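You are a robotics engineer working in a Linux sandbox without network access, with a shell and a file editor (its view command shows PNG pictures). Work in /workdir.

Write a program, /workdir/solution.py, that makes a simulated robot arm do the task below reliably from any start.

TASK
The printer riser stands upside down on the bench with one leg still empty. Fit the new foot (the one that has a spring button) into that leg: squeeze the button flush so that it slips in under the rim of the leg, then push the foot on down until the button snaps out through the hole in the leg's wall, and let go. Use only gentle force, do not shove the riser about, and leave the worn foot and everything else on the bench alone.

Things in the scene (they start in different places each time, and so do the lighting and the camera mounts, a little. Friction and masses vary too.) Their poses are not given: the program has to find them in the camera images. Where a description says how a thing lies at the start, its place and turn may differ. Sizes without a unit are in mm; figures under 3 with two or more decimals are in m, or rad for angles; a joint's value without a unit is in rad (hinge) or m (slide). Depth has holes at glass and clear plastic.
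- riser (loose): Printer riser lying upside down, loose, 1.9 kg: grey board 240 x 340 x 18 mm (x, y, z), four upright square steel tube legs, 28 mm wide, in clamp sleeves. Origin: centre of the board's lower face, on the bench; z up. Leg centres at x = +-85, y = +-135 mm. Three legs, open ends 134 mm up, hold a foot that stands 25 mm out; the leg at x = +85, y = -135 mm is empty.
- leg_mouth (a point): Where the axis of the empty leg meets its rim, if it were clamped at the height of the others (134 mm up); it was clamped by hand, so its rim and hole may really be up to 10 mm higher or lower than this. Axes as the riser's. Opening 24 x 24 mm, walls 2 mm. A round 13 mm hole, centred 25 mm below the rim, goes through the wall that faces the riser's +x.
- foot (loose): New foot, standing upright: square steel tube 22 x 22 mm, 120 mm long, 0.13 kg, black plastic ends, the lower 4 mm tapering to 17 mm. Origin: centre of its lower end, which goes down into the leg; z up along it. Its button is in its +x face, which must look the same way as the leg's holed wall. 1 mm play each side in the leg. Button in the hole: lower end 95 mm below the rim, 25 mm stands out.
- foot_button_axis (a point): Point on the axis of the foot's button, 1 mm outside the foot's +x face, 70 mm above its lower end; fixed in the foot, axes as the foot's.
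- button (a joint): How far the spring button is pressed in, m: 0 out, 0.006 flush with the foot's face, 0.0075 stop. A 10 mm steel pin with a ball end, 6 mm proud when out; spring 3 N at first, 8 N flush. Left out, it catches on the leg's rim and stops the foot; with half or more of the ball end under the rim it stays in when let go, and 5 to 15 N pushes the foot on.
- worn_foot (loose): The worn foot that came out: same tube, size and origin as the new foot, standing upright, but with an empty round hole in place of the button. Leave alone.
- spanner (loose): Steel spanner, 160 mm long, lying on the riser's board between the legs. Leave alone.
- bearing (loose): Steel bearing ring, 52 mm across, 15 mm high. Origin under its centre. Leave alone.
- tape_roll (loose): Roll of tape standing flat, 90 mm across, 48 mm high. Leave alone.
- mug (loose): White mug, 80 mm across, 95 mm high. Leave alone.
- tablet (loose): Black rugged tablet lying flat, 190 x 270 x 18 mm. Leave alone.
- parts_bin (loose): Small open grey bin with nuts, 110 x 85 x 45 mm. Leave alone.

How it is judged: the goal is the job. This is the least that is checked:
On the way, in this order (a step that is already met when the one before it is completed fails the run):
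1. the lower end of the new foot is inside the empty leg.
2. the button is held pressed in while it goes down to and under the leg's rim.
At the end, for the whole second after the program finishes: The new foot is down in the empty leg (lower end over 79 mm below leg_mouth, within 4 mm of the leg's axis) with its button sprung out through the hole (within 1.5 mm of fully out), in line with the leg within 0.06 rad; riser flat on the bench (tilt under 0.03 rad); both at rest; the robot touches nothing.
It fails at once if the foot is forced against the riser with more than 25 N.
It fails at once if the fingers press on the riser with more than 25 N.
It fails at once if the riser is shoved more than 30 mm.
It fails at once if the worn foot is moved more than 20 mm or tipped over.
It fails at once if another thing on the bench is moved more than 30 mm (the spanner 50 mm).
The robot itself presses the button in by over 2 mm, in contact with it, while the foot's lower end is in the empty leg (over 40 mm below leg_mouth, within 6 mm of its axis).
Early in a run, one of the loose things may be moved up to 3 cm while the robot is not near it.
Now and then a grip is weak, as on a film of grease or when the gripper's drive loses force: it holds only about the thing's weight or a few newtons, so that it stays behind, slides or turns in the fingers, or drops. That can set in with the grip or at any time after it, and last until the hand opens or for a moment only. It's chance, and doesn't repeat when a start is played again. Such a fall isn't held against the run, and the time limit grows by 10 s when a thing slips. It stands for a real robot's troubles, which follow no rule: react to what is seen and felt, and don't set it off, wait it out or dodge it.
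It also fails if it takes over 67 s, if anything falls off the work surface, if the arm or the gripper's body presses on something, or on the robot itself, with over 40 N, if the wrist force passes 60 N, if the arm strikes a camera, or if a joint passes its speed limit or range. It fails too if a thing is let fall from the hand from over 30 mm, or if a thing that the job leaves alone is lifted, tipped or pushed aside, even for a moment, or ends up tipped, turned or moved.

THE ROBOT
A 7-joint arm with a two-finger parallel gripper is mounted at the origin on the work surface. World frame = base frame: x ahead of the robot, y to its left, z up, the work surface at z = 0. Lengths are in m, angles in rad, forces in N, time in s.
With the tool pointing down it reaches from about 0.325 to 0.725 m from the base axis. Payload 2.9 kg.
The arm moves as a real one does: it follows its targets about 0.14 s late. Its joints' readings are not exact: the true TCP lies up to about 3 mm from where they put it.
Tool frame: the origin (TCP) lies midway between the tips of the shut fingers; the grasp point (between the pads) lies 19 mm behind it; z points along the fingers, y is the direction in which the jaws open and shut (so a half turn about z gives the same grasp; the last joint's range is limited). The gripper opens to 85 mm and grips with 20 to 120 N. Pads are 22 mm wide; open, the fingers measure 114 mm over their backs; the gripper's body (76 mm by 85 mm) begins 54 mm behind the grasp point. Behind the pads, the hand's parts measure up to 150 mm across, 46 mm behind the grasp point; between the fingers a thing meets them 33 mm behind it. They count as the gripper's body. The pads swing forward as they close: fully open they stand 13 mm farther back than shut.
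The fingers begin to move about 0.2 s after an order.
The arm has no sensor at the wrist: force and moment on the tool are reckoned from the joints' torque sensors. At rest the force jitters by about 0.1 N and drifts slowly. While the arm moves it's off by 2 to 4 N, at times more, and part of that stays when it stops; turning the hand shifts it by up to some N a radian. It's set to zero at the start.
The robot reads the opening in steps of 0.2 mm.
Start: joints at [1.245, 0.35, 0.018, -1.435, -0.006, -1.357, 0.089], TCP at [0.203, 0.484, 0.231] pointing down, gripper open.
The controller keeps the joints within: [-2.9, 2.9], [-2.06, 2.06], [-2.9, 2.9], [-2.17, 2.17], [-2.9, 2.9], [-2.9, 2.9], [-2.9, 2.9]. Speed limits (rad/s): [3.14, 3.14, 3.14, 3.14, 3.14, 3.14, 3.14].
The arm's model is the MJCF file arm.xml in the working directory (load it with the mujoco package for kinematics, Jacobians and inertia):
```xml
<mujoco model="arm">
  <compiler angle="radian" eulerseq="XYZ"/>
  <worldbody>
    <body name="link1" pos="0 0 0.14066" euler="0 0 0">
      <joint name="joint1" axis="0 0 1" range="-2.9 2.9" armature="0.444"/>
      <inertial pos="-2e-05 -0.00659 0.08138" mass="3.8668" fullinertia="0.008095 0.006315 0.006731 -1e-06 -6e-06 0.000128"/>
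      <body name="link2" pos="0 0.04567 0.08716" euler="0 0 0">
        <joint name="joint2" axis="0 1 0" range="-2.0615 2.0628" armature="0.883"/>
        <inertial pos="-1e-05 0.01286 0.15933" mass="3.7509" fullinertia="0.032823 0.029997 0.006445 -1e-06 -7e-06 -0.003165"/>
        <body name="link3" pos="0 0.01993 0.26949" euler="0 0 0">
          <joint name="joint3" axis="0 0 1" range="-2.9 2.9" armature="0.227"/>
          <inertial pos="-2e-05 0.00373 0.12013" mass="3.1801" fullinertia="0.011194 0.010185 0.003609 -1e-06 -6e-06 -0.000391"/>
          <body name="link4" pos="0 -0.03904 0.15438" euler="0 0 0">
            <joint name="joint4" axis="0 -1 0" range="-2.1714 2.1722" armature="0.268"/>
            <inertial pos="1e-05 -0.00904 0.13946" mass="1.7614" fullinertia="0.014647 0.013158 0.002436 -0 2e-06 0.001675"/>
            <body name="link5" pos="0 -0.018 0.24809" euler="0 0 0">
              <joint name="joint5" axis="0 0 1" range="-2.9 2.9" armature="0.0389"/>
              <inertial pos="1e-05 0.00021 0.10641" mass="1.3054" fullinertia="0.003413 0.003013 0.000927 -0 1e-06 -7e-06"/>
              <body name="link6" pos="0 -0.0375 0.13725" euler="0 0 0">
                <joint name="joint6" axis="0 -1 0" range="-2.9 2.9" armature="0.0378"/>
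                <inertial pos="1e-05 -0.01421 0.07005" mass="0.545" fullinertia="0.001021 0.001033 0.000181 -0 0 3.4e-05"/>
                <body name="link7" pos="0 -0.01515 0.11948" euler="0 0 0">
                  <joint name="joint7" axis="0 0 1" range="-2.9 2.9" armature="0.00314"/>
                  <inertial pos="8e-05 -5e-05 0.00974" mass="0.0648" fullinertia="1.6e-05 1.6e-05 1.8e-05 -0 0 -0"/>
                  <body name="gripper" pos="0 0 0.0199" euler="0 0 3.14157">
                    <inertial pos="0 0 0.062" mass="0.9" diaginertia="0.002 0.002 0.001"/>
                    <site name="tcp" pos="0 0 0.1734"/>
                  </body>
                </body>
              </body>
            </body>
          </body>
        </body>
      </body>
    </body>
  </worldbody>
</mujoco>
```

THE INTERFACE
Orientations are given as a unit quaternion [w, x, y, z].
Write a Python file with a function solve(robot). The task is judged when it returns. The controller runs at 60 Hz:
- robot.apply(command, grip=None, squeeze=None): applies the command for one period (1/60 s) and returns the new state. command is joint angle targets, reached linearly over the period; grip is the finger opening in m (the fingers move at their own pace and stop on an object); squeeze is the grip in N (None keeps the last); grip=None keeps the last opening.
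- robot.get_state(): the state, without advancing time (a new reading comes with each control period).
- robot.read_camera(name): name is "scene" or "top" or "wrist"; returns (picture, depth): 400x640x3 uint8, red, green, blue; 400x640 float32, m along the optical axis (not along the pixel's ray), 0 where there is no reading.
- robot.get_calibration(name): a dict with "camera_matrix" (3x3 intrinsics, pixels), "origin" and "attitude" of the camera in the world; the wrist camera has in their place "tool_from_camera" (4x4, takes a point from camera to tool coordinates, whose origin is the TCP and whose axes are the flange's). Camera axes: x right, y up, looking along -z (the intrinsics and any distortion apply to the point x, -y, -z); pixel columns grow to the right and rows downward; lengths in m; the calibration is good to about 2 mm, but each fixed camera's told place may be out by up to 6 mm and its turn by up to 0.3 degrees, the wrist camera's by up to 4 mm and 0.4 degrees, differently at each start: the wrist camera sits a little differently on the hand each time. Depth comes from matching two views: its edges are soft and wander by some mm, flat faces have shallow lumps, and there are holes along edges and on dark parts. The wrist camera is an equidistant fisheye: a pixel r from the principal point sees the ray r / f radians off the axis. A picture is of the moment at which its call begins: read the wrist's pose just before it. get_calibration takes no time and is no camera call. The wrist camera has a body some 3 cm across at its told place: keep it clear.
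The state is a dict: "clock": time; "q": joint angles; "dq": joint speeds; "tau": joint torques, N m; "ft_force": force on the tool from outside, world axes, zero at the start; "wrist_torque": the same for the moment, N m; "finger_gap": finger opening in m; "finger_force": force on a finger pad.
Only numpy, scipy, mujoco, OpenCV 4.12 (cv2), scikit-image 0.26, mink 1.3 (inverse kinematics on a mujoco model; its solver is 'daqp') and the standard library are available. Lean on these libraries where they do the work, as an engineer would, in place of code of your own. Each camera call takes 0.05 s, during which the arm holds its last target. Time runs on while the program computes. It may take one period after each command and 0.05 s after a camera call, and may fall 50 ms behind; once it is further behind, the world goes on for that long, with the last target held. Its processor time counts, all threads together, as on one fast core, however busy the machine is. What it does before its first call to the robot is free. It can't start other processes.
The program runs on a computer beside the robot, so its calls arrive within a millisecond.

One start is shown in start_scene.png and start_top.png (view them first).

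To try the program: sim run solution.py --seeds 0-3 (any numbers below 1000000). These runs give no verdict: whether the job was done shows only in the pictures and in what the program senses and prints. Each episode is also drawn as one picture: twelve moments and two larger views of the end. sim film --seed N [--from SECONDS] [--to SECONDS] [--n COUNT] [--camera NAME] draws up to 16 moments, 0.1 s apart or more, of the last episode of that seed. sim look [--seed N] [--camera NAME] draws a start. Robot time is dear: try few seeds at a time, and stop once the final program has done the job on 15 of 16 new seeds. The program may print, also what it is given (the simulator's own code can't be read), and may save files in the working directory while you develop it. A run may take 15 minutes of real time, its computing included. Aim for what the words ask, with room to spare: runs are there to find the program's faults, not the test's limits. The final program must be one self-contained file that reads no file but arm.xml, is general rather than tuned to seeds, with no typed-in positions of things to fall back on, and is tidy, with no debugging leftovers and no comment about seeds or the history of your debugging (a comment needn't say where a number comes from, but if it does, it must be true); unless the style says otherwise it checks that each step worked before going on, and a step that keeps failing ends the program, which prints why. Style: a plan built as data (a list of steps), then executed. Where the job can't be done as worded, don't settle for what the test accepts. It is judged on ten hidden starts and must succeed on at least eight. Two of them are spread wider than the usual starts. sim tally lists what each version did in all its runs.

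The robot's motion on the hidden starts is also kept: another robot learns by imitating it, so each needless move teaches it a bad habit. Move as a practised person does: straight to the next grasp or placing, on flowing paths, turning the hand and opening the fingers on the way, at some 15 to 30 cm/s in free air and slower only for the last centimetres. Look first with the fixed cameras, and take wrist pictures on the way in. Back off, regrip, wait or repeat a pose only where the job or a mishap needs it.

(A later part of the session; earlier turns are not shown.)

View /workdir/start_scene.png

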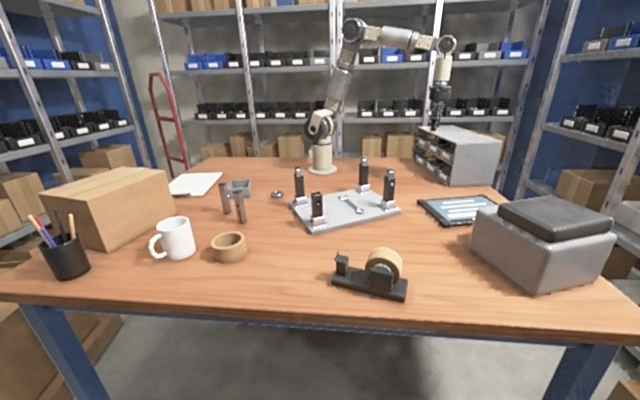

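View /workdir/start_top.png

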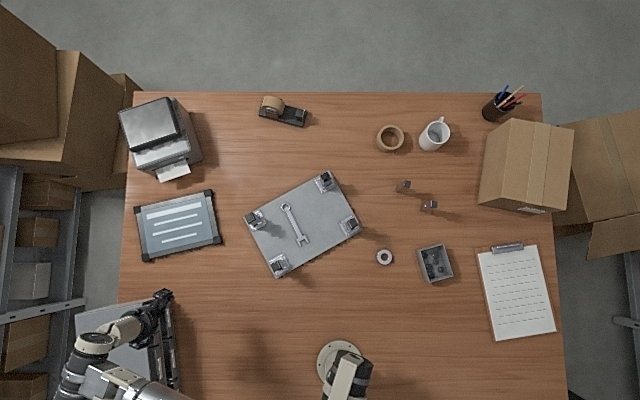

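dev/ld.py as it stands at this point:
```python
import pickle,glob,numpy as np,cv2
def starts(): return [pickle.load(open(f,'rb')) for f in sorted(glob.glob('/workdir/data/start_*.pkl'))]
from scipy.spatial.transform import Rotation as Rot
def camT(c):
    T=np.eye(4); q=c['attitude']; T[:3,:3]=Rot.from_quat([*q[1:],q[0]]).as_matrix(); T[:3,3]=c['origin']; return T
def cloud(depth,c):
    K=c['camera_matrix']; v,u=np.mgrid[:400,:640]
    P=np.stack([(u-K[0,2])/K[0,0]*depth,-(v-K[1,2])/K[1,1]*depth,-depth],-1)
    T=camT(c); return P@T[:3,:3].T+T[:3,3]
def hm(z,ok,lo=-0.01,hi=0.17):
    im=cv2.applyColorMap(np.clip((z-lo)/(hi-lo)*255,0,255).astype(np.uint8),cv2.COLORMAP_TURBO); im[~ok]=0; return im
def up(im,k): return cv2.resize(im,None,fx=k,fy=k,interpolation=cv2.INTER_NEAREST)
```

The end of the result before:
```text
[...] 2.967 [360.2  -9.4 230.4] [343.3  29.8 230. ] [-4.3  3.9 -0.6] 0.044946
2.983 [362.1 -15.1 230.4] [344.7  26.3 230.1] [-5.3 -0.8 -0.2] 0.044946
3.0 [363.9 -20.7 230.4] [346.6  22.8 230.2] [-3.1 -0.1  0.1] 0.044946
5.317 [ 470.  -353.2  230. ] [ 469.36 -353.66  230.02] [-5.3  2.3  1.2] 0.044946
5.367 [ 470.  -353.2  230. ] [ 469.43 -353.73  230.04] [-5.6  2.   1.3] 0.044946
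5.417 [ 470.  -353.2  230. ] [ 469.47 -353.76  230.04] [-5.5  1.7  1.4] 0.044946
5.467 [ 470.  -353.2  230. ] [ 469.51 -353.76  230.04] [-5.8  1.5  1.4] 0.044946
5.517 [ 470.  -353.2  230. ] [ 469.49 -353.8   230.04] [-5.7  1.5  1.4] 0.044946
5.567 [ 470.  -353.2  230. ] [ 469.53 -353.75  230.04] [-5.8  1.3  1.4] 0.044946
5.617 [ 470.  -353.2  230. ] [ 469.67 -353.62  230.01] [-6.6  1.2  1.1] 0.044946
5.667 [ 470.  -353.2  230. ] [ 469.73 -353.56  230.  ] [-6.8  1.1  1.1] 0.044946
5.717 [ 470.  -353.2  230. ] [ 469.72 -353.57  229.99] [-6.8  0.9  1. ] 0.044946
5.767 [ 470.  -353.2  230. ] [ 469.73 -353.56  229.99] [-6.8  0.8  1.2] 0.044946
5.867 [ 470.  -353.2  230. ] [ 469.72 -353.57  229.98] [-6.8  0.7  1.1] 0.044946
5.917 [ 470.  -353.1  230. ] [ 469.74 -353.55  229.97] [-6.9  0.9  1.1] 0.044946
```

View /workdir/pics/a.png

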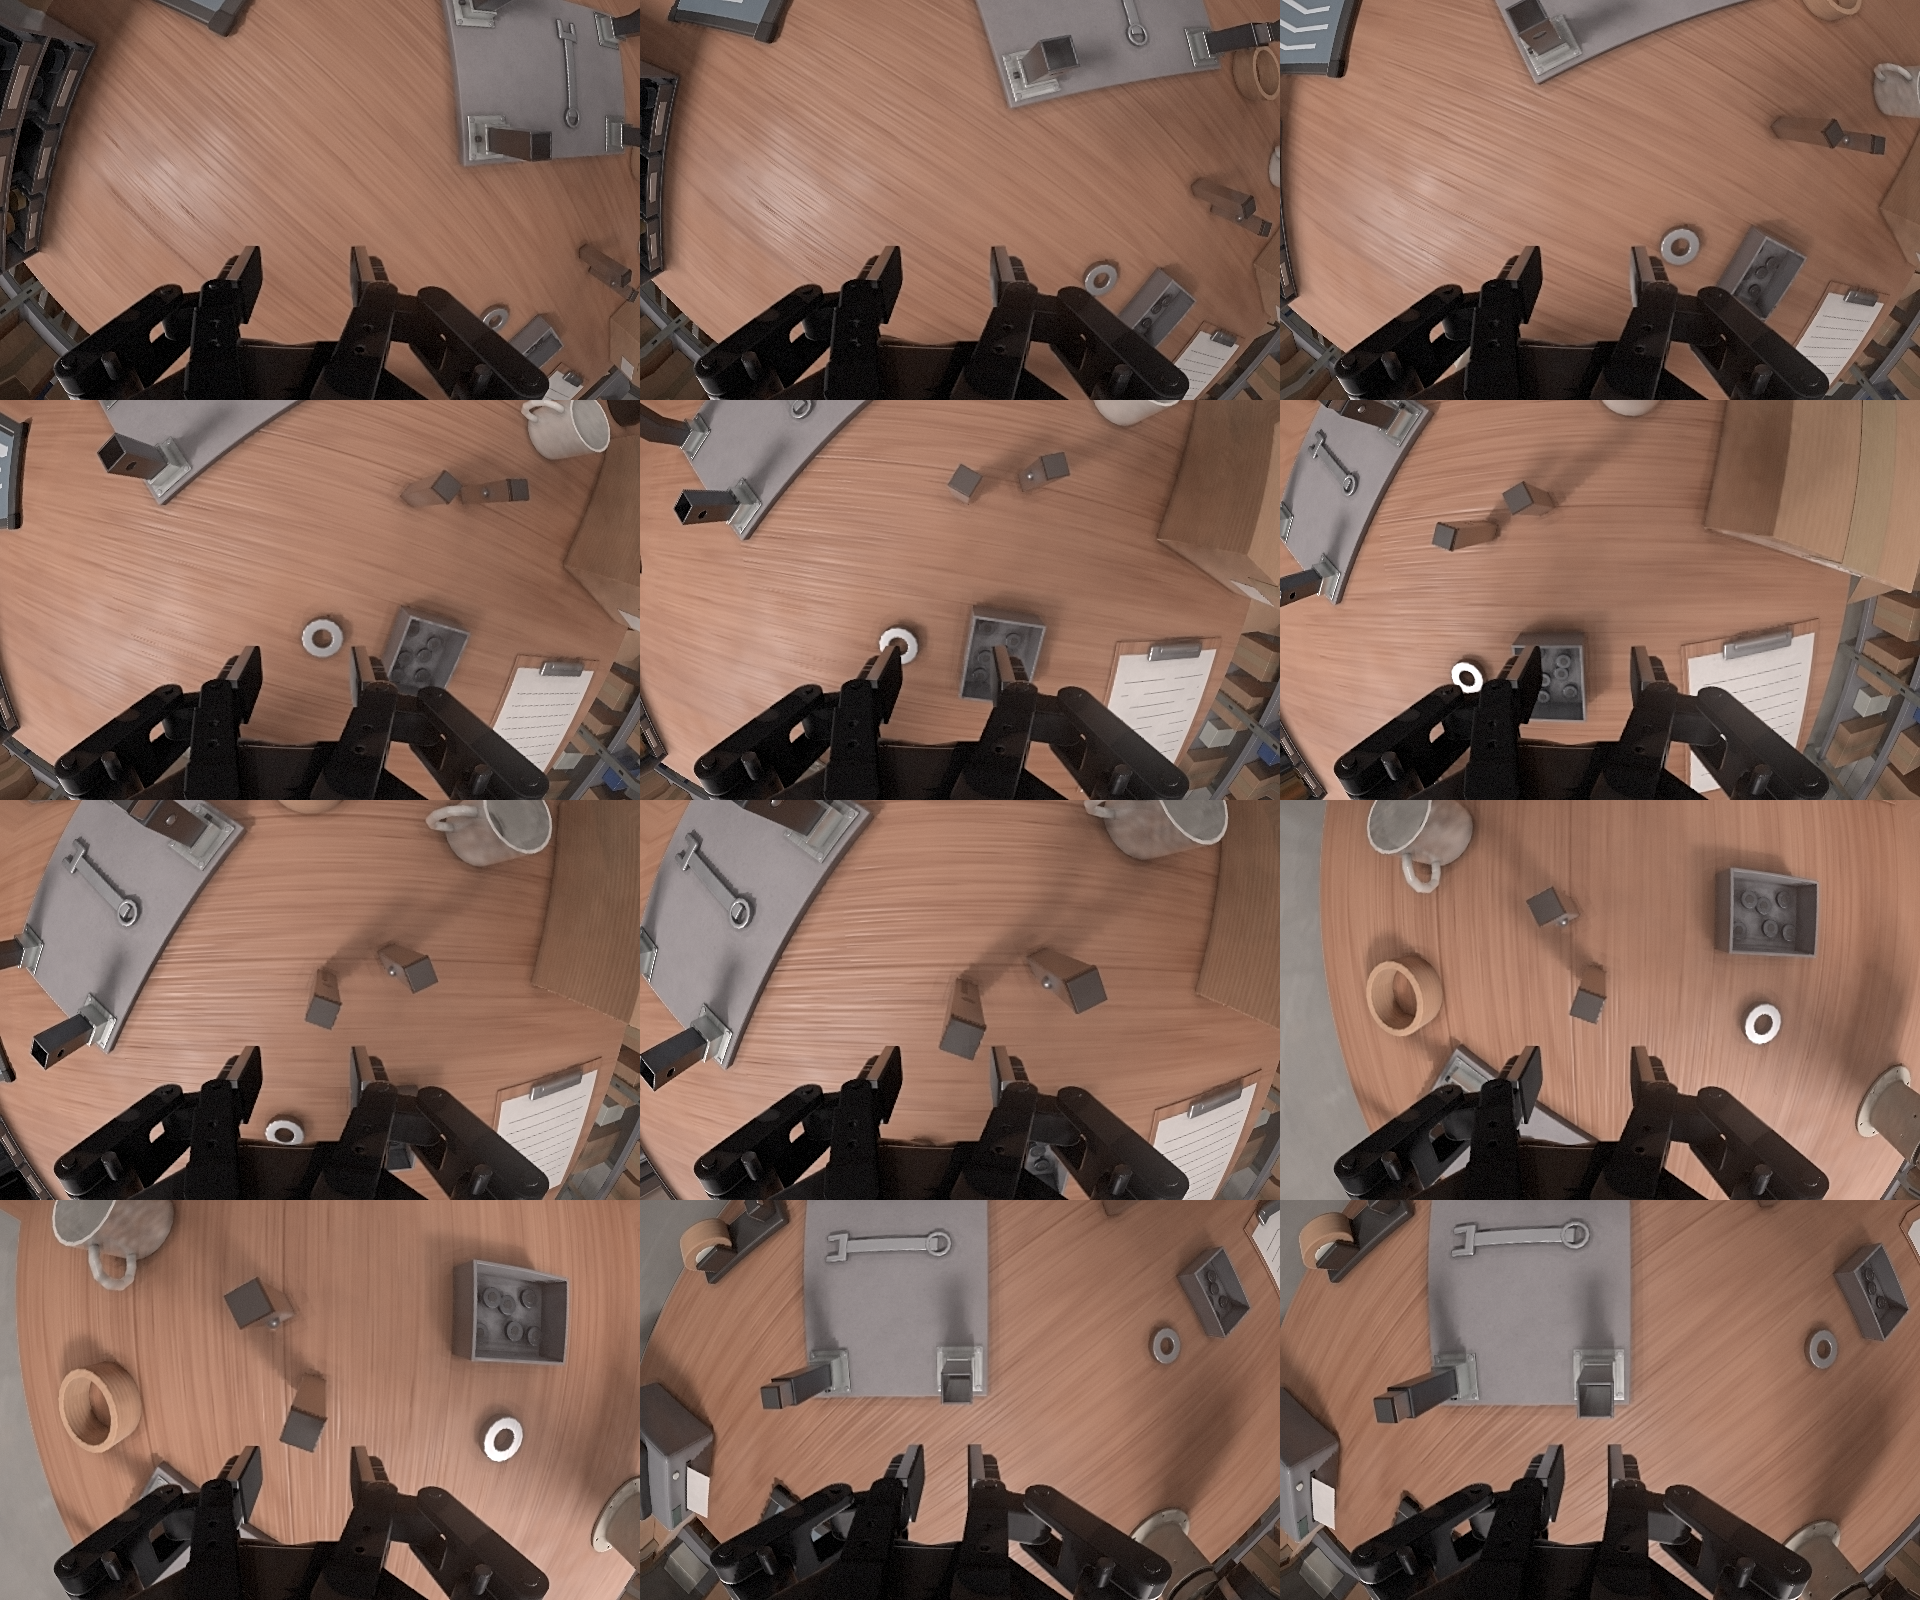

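```bash
cd /workdir/dev; cat >> ld.py <<'E'
def wproj(P,T,cal):
    C=T@cal['tool_from_camera']; p=(np.asarray(P)-C[:3,3])@C[:3,:3]; x,y,z=p[...,0],-p[...,1],-p[...,2]
    r=np.hypot(x,y); th=np.arctan2(r,z); K=cal['camera_matrix']
    return np.stack([K[0,0]*th*x/r+K[0,2],K[1,1]*th*y/r+K[1,2]],-1)
def wcloud(d,T,cal):
    K=cal['camera_matrix']; v,u=np.mgrid[:400,:640]; a=(u-K[0,2])/K[0,0]; b=(v-K[1,2])/K[1,1]; th=np.hypot(a,b); k=np.tan(th)/th
    C=T@cal['tool_from_camera']; return np.stack([a*k*d,-b*k*d,-d],-1)@C[:3,:3].T+C[:3,3]
def crop(im,uv,h):
    u,v=np.round(uv).astype(int); p=np.pad(im,((300,300),(300,300))+((0,0),)*(im.ndim-2)); u=np.clip(u,-200,840);v=np.clip(v,-200,600); return p[v+300-h:v+300+h,u+300-h:u+300+h]
E
python -c "
from ld import *
for nm,fs in (('a',('0.480','0.595')),('b',('0.607','0.643'))):
  rows=[]
  for n in fs:
    D=pickle.load(open(f'../data/ex1_{n}.pkl','rb'))
    for f in D['feet']:
      r1=[];r2=[]
      for i in (7,8,9,10,14,15,16,18):
        p=D['pics'][i]; uv=wproj([*f,.08],p['T'],D['cal']); W=wcloud(p['d'],p['T'],D['cal'])
        r1.append(up(crop(p['rgb'][...,::-1],uv,40),3)); r2.append(up(crop(hm(W[...,2],p['d']>0,0,.13),uv,40),3))
      rows+=[np.hstack(r1),np.hstack(r2)]
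  cv2.imwrite(f'../pics/{nm}.png',np.vstack(rows))
"
```

View /workdir/pics/a.png

View /workdir/pics/b.png

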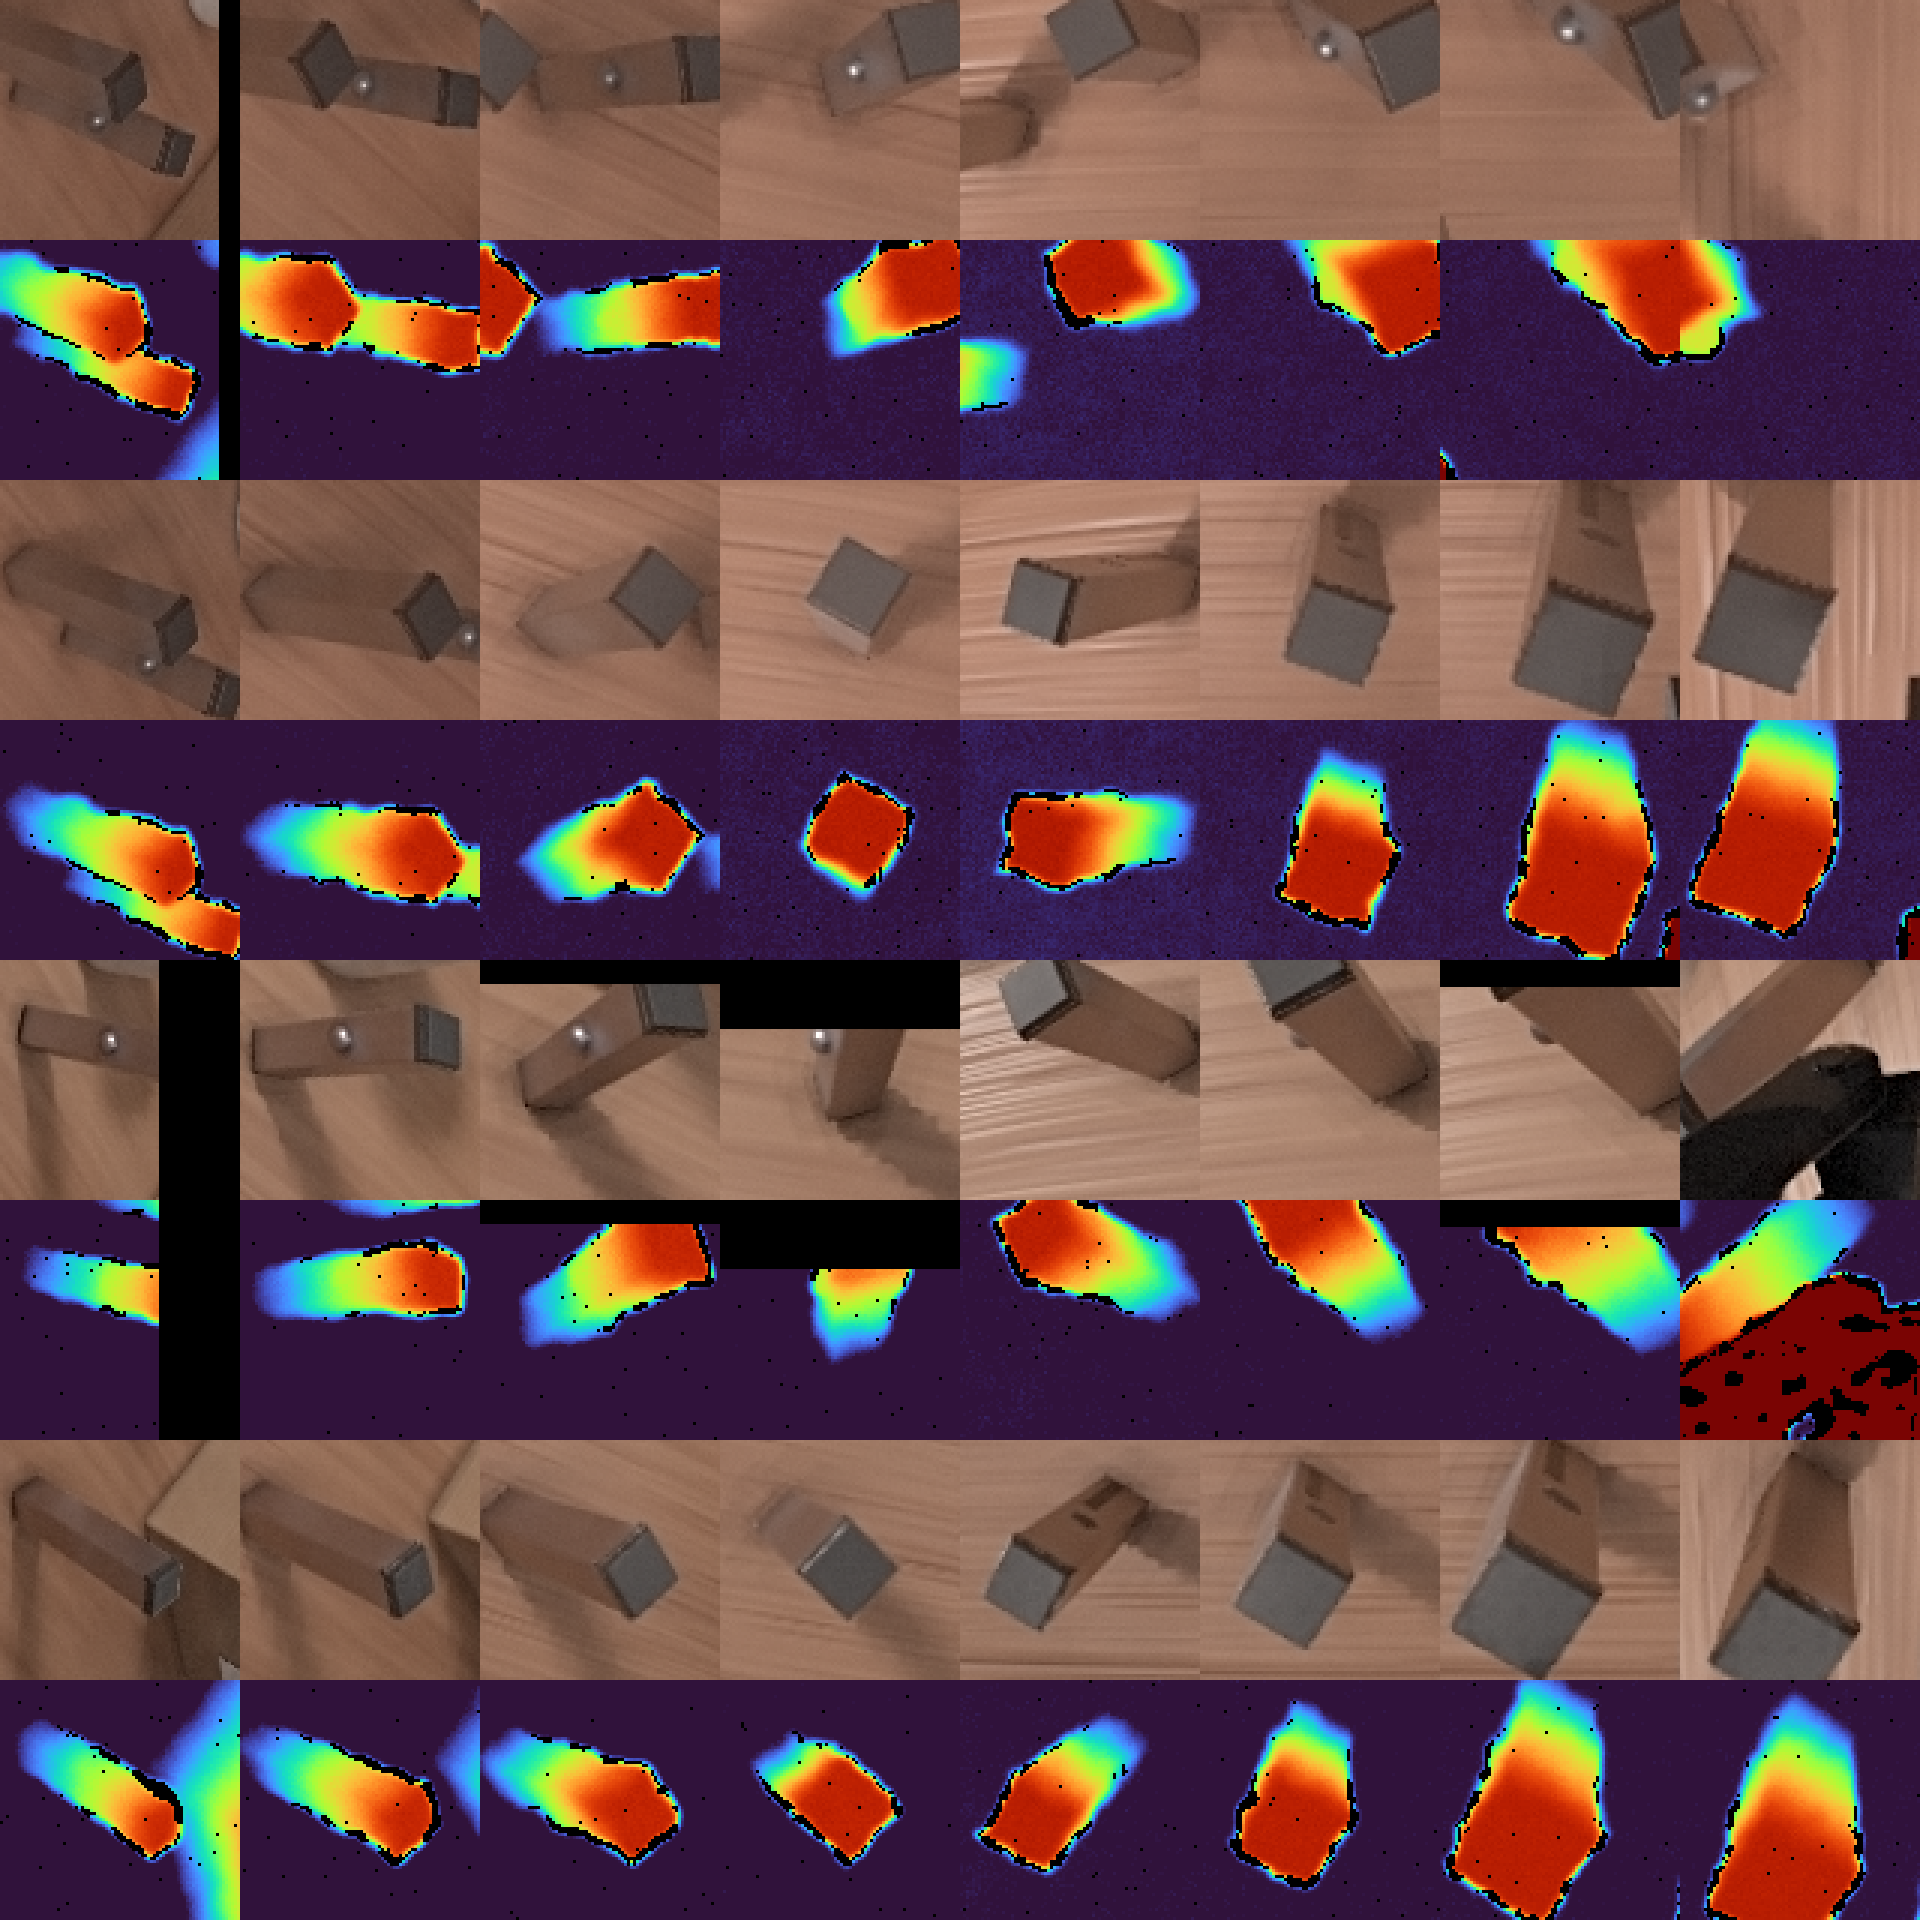

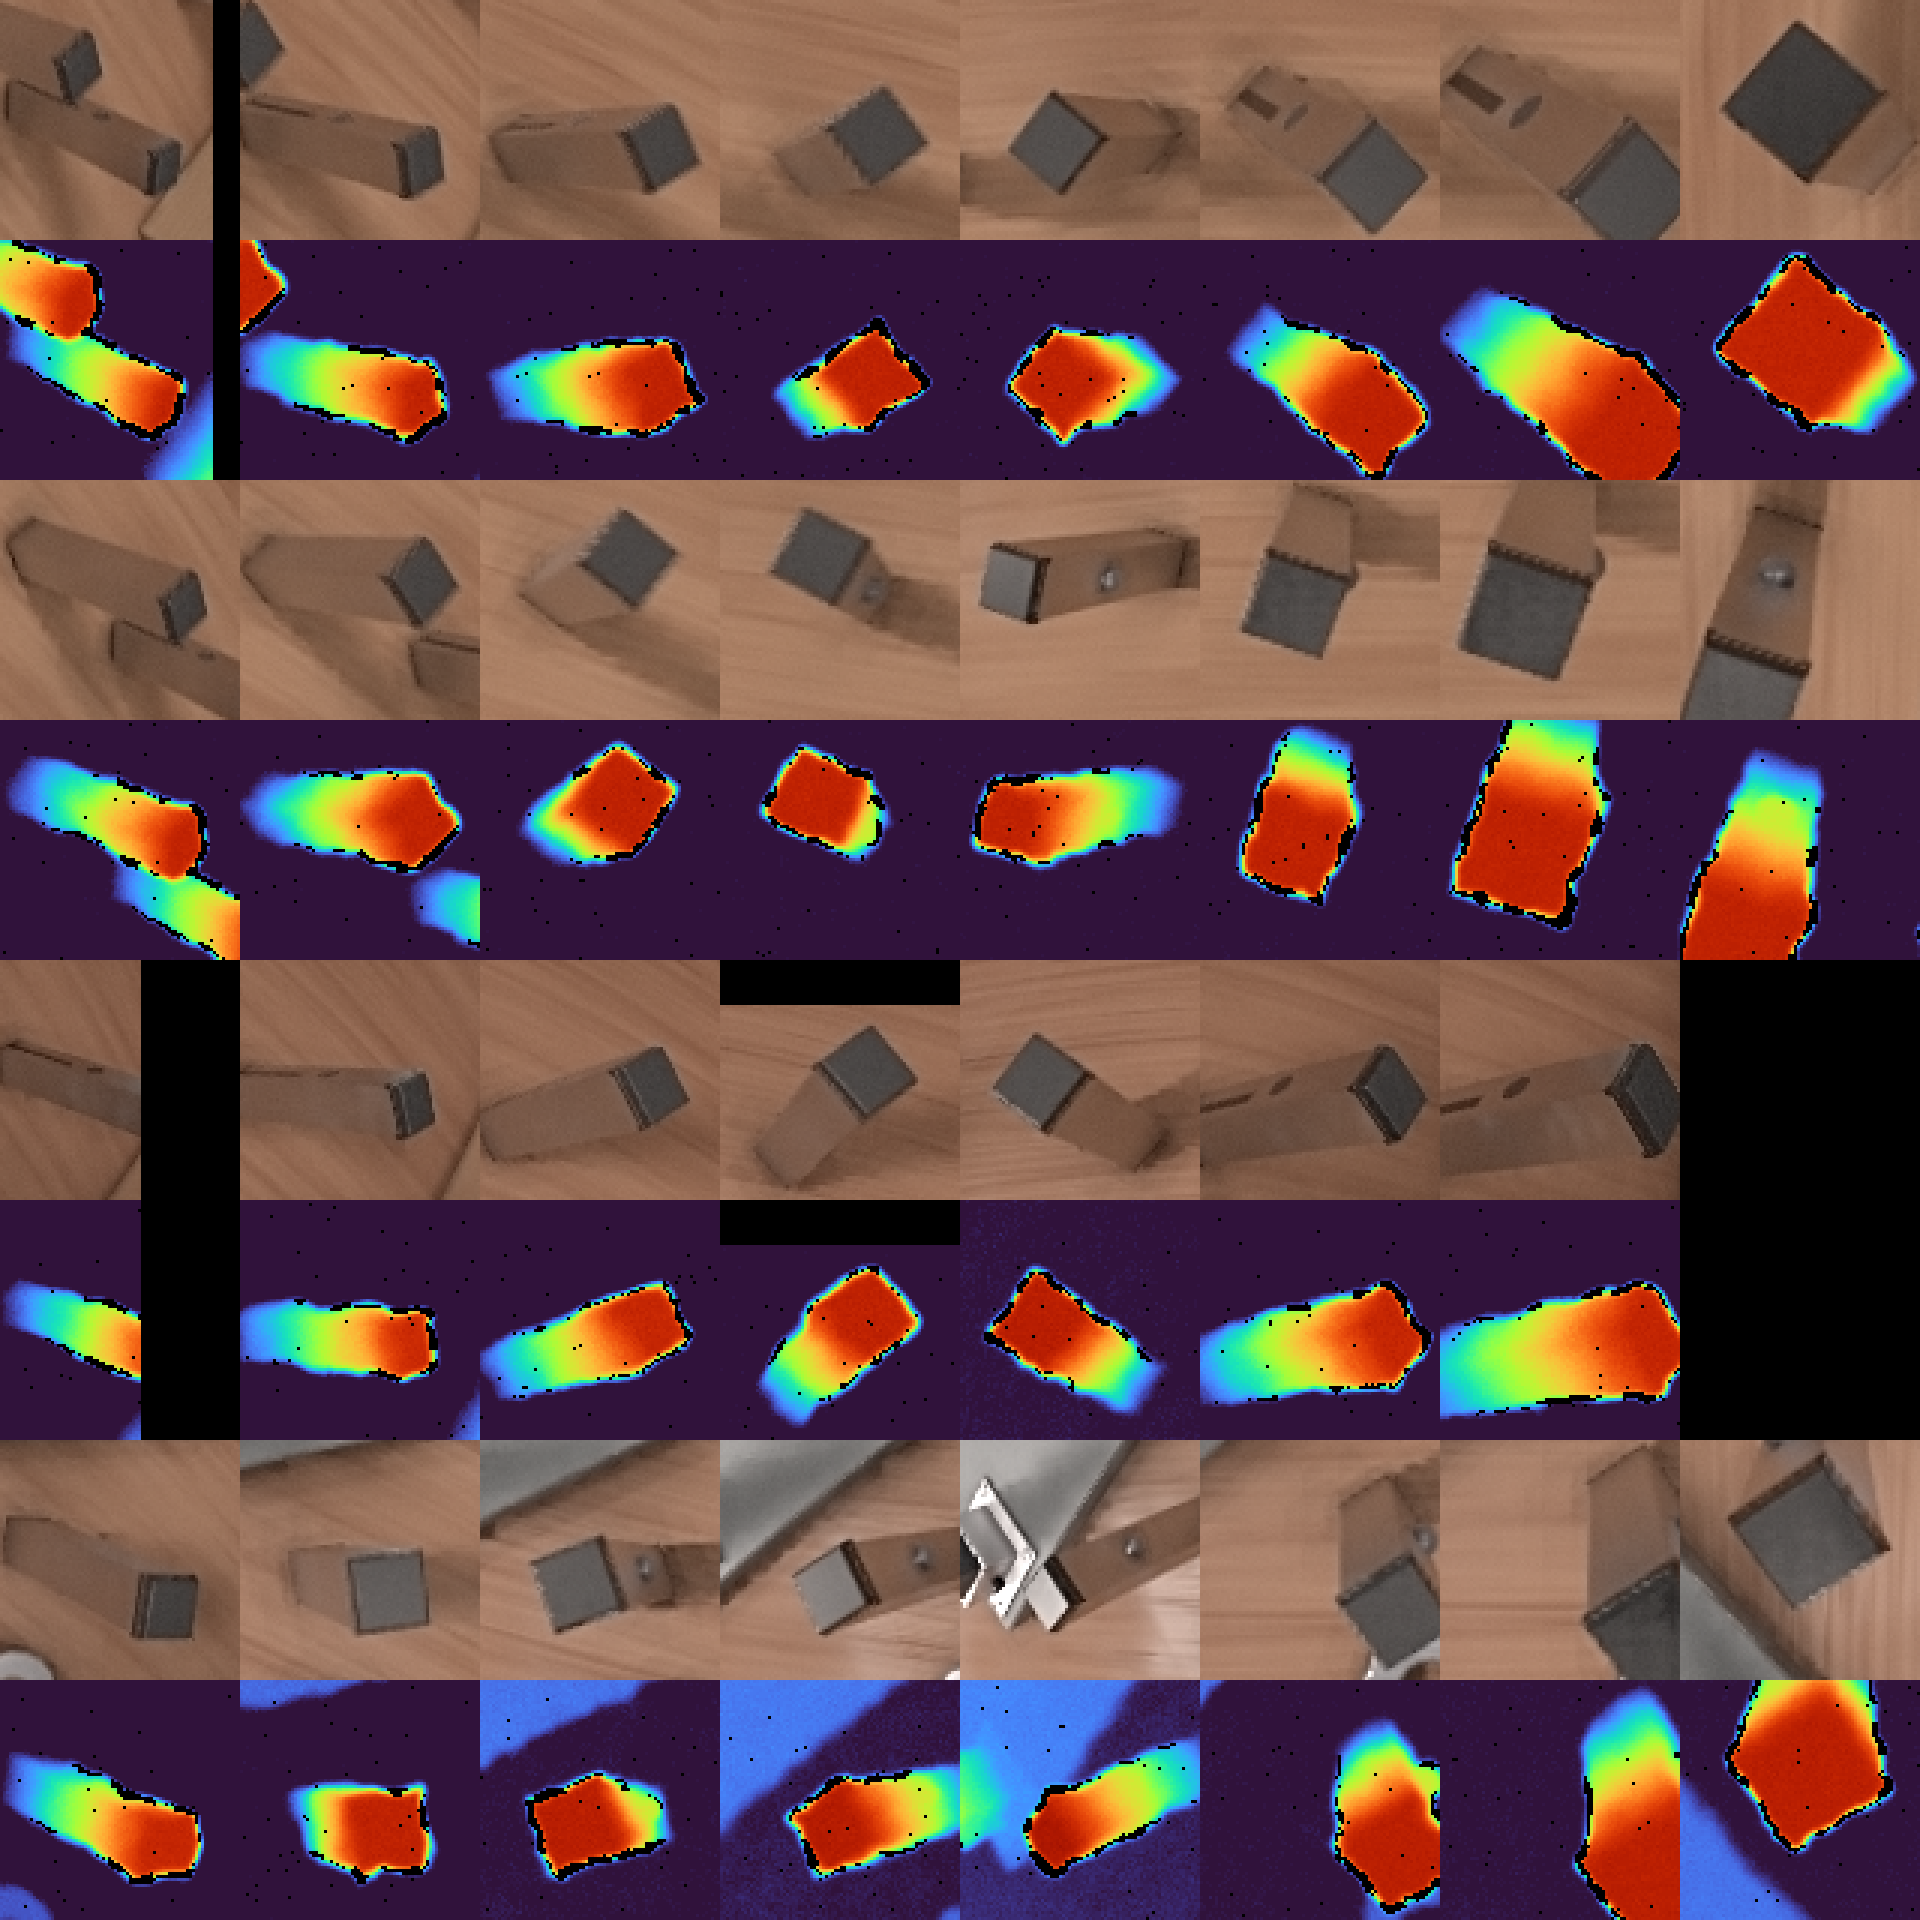

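```bash
cd /workdir/dev; cat > t2.py <<'E'
from ld import *
import glob
rows=[]
for fn in sorted(glob.glob('../data/ex1_*')):
    D=pickle.load(open(fn,'rb')); print(fn, D['cal']['camera_matrix'][[0,0,1],[0,2,2]])
    for i in (8,10,14,15,16,17,18,25):
        p=D['pics'][i]; W=wcloud(p['d'],p['T'],D['cal']); ok=p['d']>0
        C=(p['T']@D['cal']['tool_from_camera'])[:3,3]
        m=ok&(abs(W[...,2])<.012)&(np.linalg.norm(W[...,:2]-C[:2],axis=-1)<.25)
        Q=W[m][::5]-[C[0],C[1],0]; A=np.c_[Q[:,:2],np.ones(len(Q))]; k=np.ones(len(Q),bool)
        for t in (.005,.003,.002):
            c=np.linalg.lstsq(A[k],Q[k,2],rcond=None)[0]; k=abs(A@c-Q[:,2])<t
        s=''
        for f in D['feet']:
            mm=ok&(np.linalg.norm(W[...,:2]-f,axis=-1)<.04)&(abs(W[...,2]-.12)<.008)
            if mm.sum()>100:
                z=np.median(W[mm][:,2]); mm&=abs(W[...,2]-z)<.002; s+=f' top {np.median(W[mm][:,2])*1e3:.1f} sd {W[mm][:,2].std()*1e3:.2f} xy {(W[mm][:,:2].mean(0)*1e3).round(1)}'
        print(i,'plane',(c*1e3).round(1),'sd %.2f'%((A@c-Q[:,2])[k].std()*1e3),s)
    r=[]
    for i in (0,15,26):
        p=D['pics'][i]; W=wcloud(p['d'],np.eye(4),D['cal'])
        a=np.s_[230:330,180:470] if i==0 else np.s_[230:330,220:400]
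        g=(255*(p['rgb'][...,::-1]/255.)**.6).astype(np.uint8)
        r.append(np.vstack([up(g[a],3),up(hm(W[...,2],p['d']>0,-.05,.01)[a],3)]))
    rows.append(np.hstack(r))
cv2.imwrite('../pics/a.png',np.vstack(rows[:3]))
E
python t2.py
```

View /workdir/pics/a.png

```text
../data/ex1_0.480.pkl [309.70691629 326.17475156 202.97252254]
8 plane [-5.7  3.7  0.6] sd 0.79  top 117.4 sd 0.99 xy [ 553.6 -284.3] top 118.0 sd 0.97 xy [ 526.4 -213.4]
10 plane [-4.6  4.6  0.8] sd 0.79  top 119.3 sd 0.86 xy [ 556.3 -287. ] top 120.0 sd 0.81 xy [ 527.9 -216.2]
14 plane [-4.6  4.5  0.9] sd 0.80  top 120.3 sd 0.80 xy [ 557.5 -289.8] top 120.7 sd 0.86 xy [ 530.5 -219.1]
15 plane [-4.3  4.   0.7] sd 0.76  top 119.8 sd 0.80 xy [ 558.4 -285.9] top 120.2 sd 0.77 xy [ 531.6 -216.2]
16 plane [-4.8  3.7  0.5] sd 0.72  top 119.6 sd 0.76 xy [ 558.5 -286.1] top 120.1 sd 0.74 xy [ 531.5 -216.2]
17 plane [-1.7  3.8  0.8] sd 0.77  top 119.9 sd 0.78 xy [ 559.7 -288.7] top 120.1 sd 0.80 xy [ 533.2 -220. ]
18 plane [-2.   3.7  0.7] sd 0.74  top 119.7 sd 0.75 xy [ 559.2 -289. ] top 120.1 sd 0.70 xy [ 533.1 -220. ]
25 plane [-3.9  3.9  0.8] sd 0.80 
../data/ex1_0.595.pkl [309.70691629 326.17475156 202.97252254]
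8 plane [-6.1  5.3 -1.7] sd 0.79  top 116.0 sd 0.85 xy [ 630.8 -303.2] top 116.5 sd 0.98 xy [ 478.4 -360.7]
10 plane [-5.   5.7 -1.6] sd 0.81  top 118.5 sd 0.78 xy [ 480.4 -361.1]
14 plane [-4.5  5.8 -1.5] sd 0.79  top 119.0 sd 0.91 xy [ 634.6 -305.2] top 119.4 sd 0.81 xy [ 481.3 -364.3]
15 plane [-4.3  5.8 -1.4] sd 0.75  top 119.0 sd 0.84 xy [ 631.6 -305. ] top 119.4 sd 0.76 xy [ 481.6 -362.5]
16 plane [-4.3  5.5 -1.1] sd 0.73  top 119.6 sd 0.71 xy [ 481.8 -362.8]
17 plane [-1.9  1.  -1. ] sd 0.83  top 119.5 sd 0.80 xy [ 633.2 -307.1] top 119.3 sd 0.78 xy [ 480.  -364.6]
18 plane [-1.5  1.1 -0.7] sd 0.78  top 119.9 sd 0.99 xy [ 634.2 -310.7] top 119.7 sd 0.74 xy [ 479.6 -364.8]
25 plane [-6.8  0.2 -1.7] sd 0.82 
../data/ex1_0.607.pkl [309.70691629 326.17475156 202.97252254]
8 plane [-2.1  0.4 -1.6] sd 0.80  top 117.6 sd 1.04 xy [ 510.3 -291. ] top 117.6 sd 0.89 xy [ 500.2 -193.5]
10 plane [-1.9  0.3 -1.4] sd 0.80  top 118.3 sd 0.82 xy [ 511.8 -292.8] top 118.3 sd 0.81 xy [ 502.2 -195.4]
14 plane [-3.1 -0.4 -1.2] sd 0.81  top 118.2 sd 0.86 xy [ 514.1 -295.3] top 118.2 sd 0.85 xy [ 505.2 -195.6]
15 plane [-3.  -0.7 -1.4] sd 0.76  top 118.5 sd 0.78 xy [ 513.3 -291.1] top 118.3 sd 0.74 xy [ 503.7 -194.1]
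16 plane [-2.8 -0.9 -1.4] sd 0.72  top 118.5 sd 0.76 xy [ 513.3 -291.3] top 118.4 sd 0.75 xy [ 504.  -194.2]
17 plane [-6.5  1.8 -1.3] sd 0.78  top 118.1 sd 0.75 xy [ 513.2 -289.6] top 118.3 sd 0.77 xy [ 504.  -192.2]
18 plane [-6.7  1.6 -1.3] sd 0.73  top 118.1 sd 0.75 xy [ 513.4 -289.4] top 118.3 sd 0.76 xy [ 503.5 -192.6]
25 plane [-1.8 -4.4 -1.2] sd 0.81 
../data/ex1_0.643.pkl [309.70691629 326.17475156 202.97252254]
8 plane [-6.3  7.9 -1. ] sd 0.79  top 115.3 sd 1.00 xy [ 582.3 -319.9] top 118.2 sd 0.85 xy [ 434.8 -104.8]
10 plane [-5.3  8.6 -0.8] sd 0.80  top 118.3 sd 0.85 xy [ 583. -322.] top 120.1 sd 0.91 xy [ 439.  -124.2]
14 plane [-3.7  8.4 -0.8] sd 0.79  top 119.6 sd 0.87 xy [ 584.6 -323.3] top 121.2 sd 1.10 xy [ 439.  -125.9]
15 plane [-4.4  8.4 -0.9] sd 0.76  top 116.6 sd 0.89 xy [ 582.9 -320.4] top 119.2 sd 0.75 xy [ 439.  -122.6]
16 plane [-4.3  8.1 -0.7] sd 0.72  top 117.1 sd 0.96 xy [ 583.4 -320.9] top 119.3 sd 0.75 xy [ 439.6 -121.7]
17 plane [ 2.3  3.6 -0.8] sd 0.77  top 119.3 sd 0.75 xy [ 438.3 -121.4]
18 plane [ 2.3  3.6 -0.7] sd 0.73  top 119.5 sd 0.80 xy [ 438.2 -121.9]
25 plane [-8.   2.6 -0.8] sd 0.81
```

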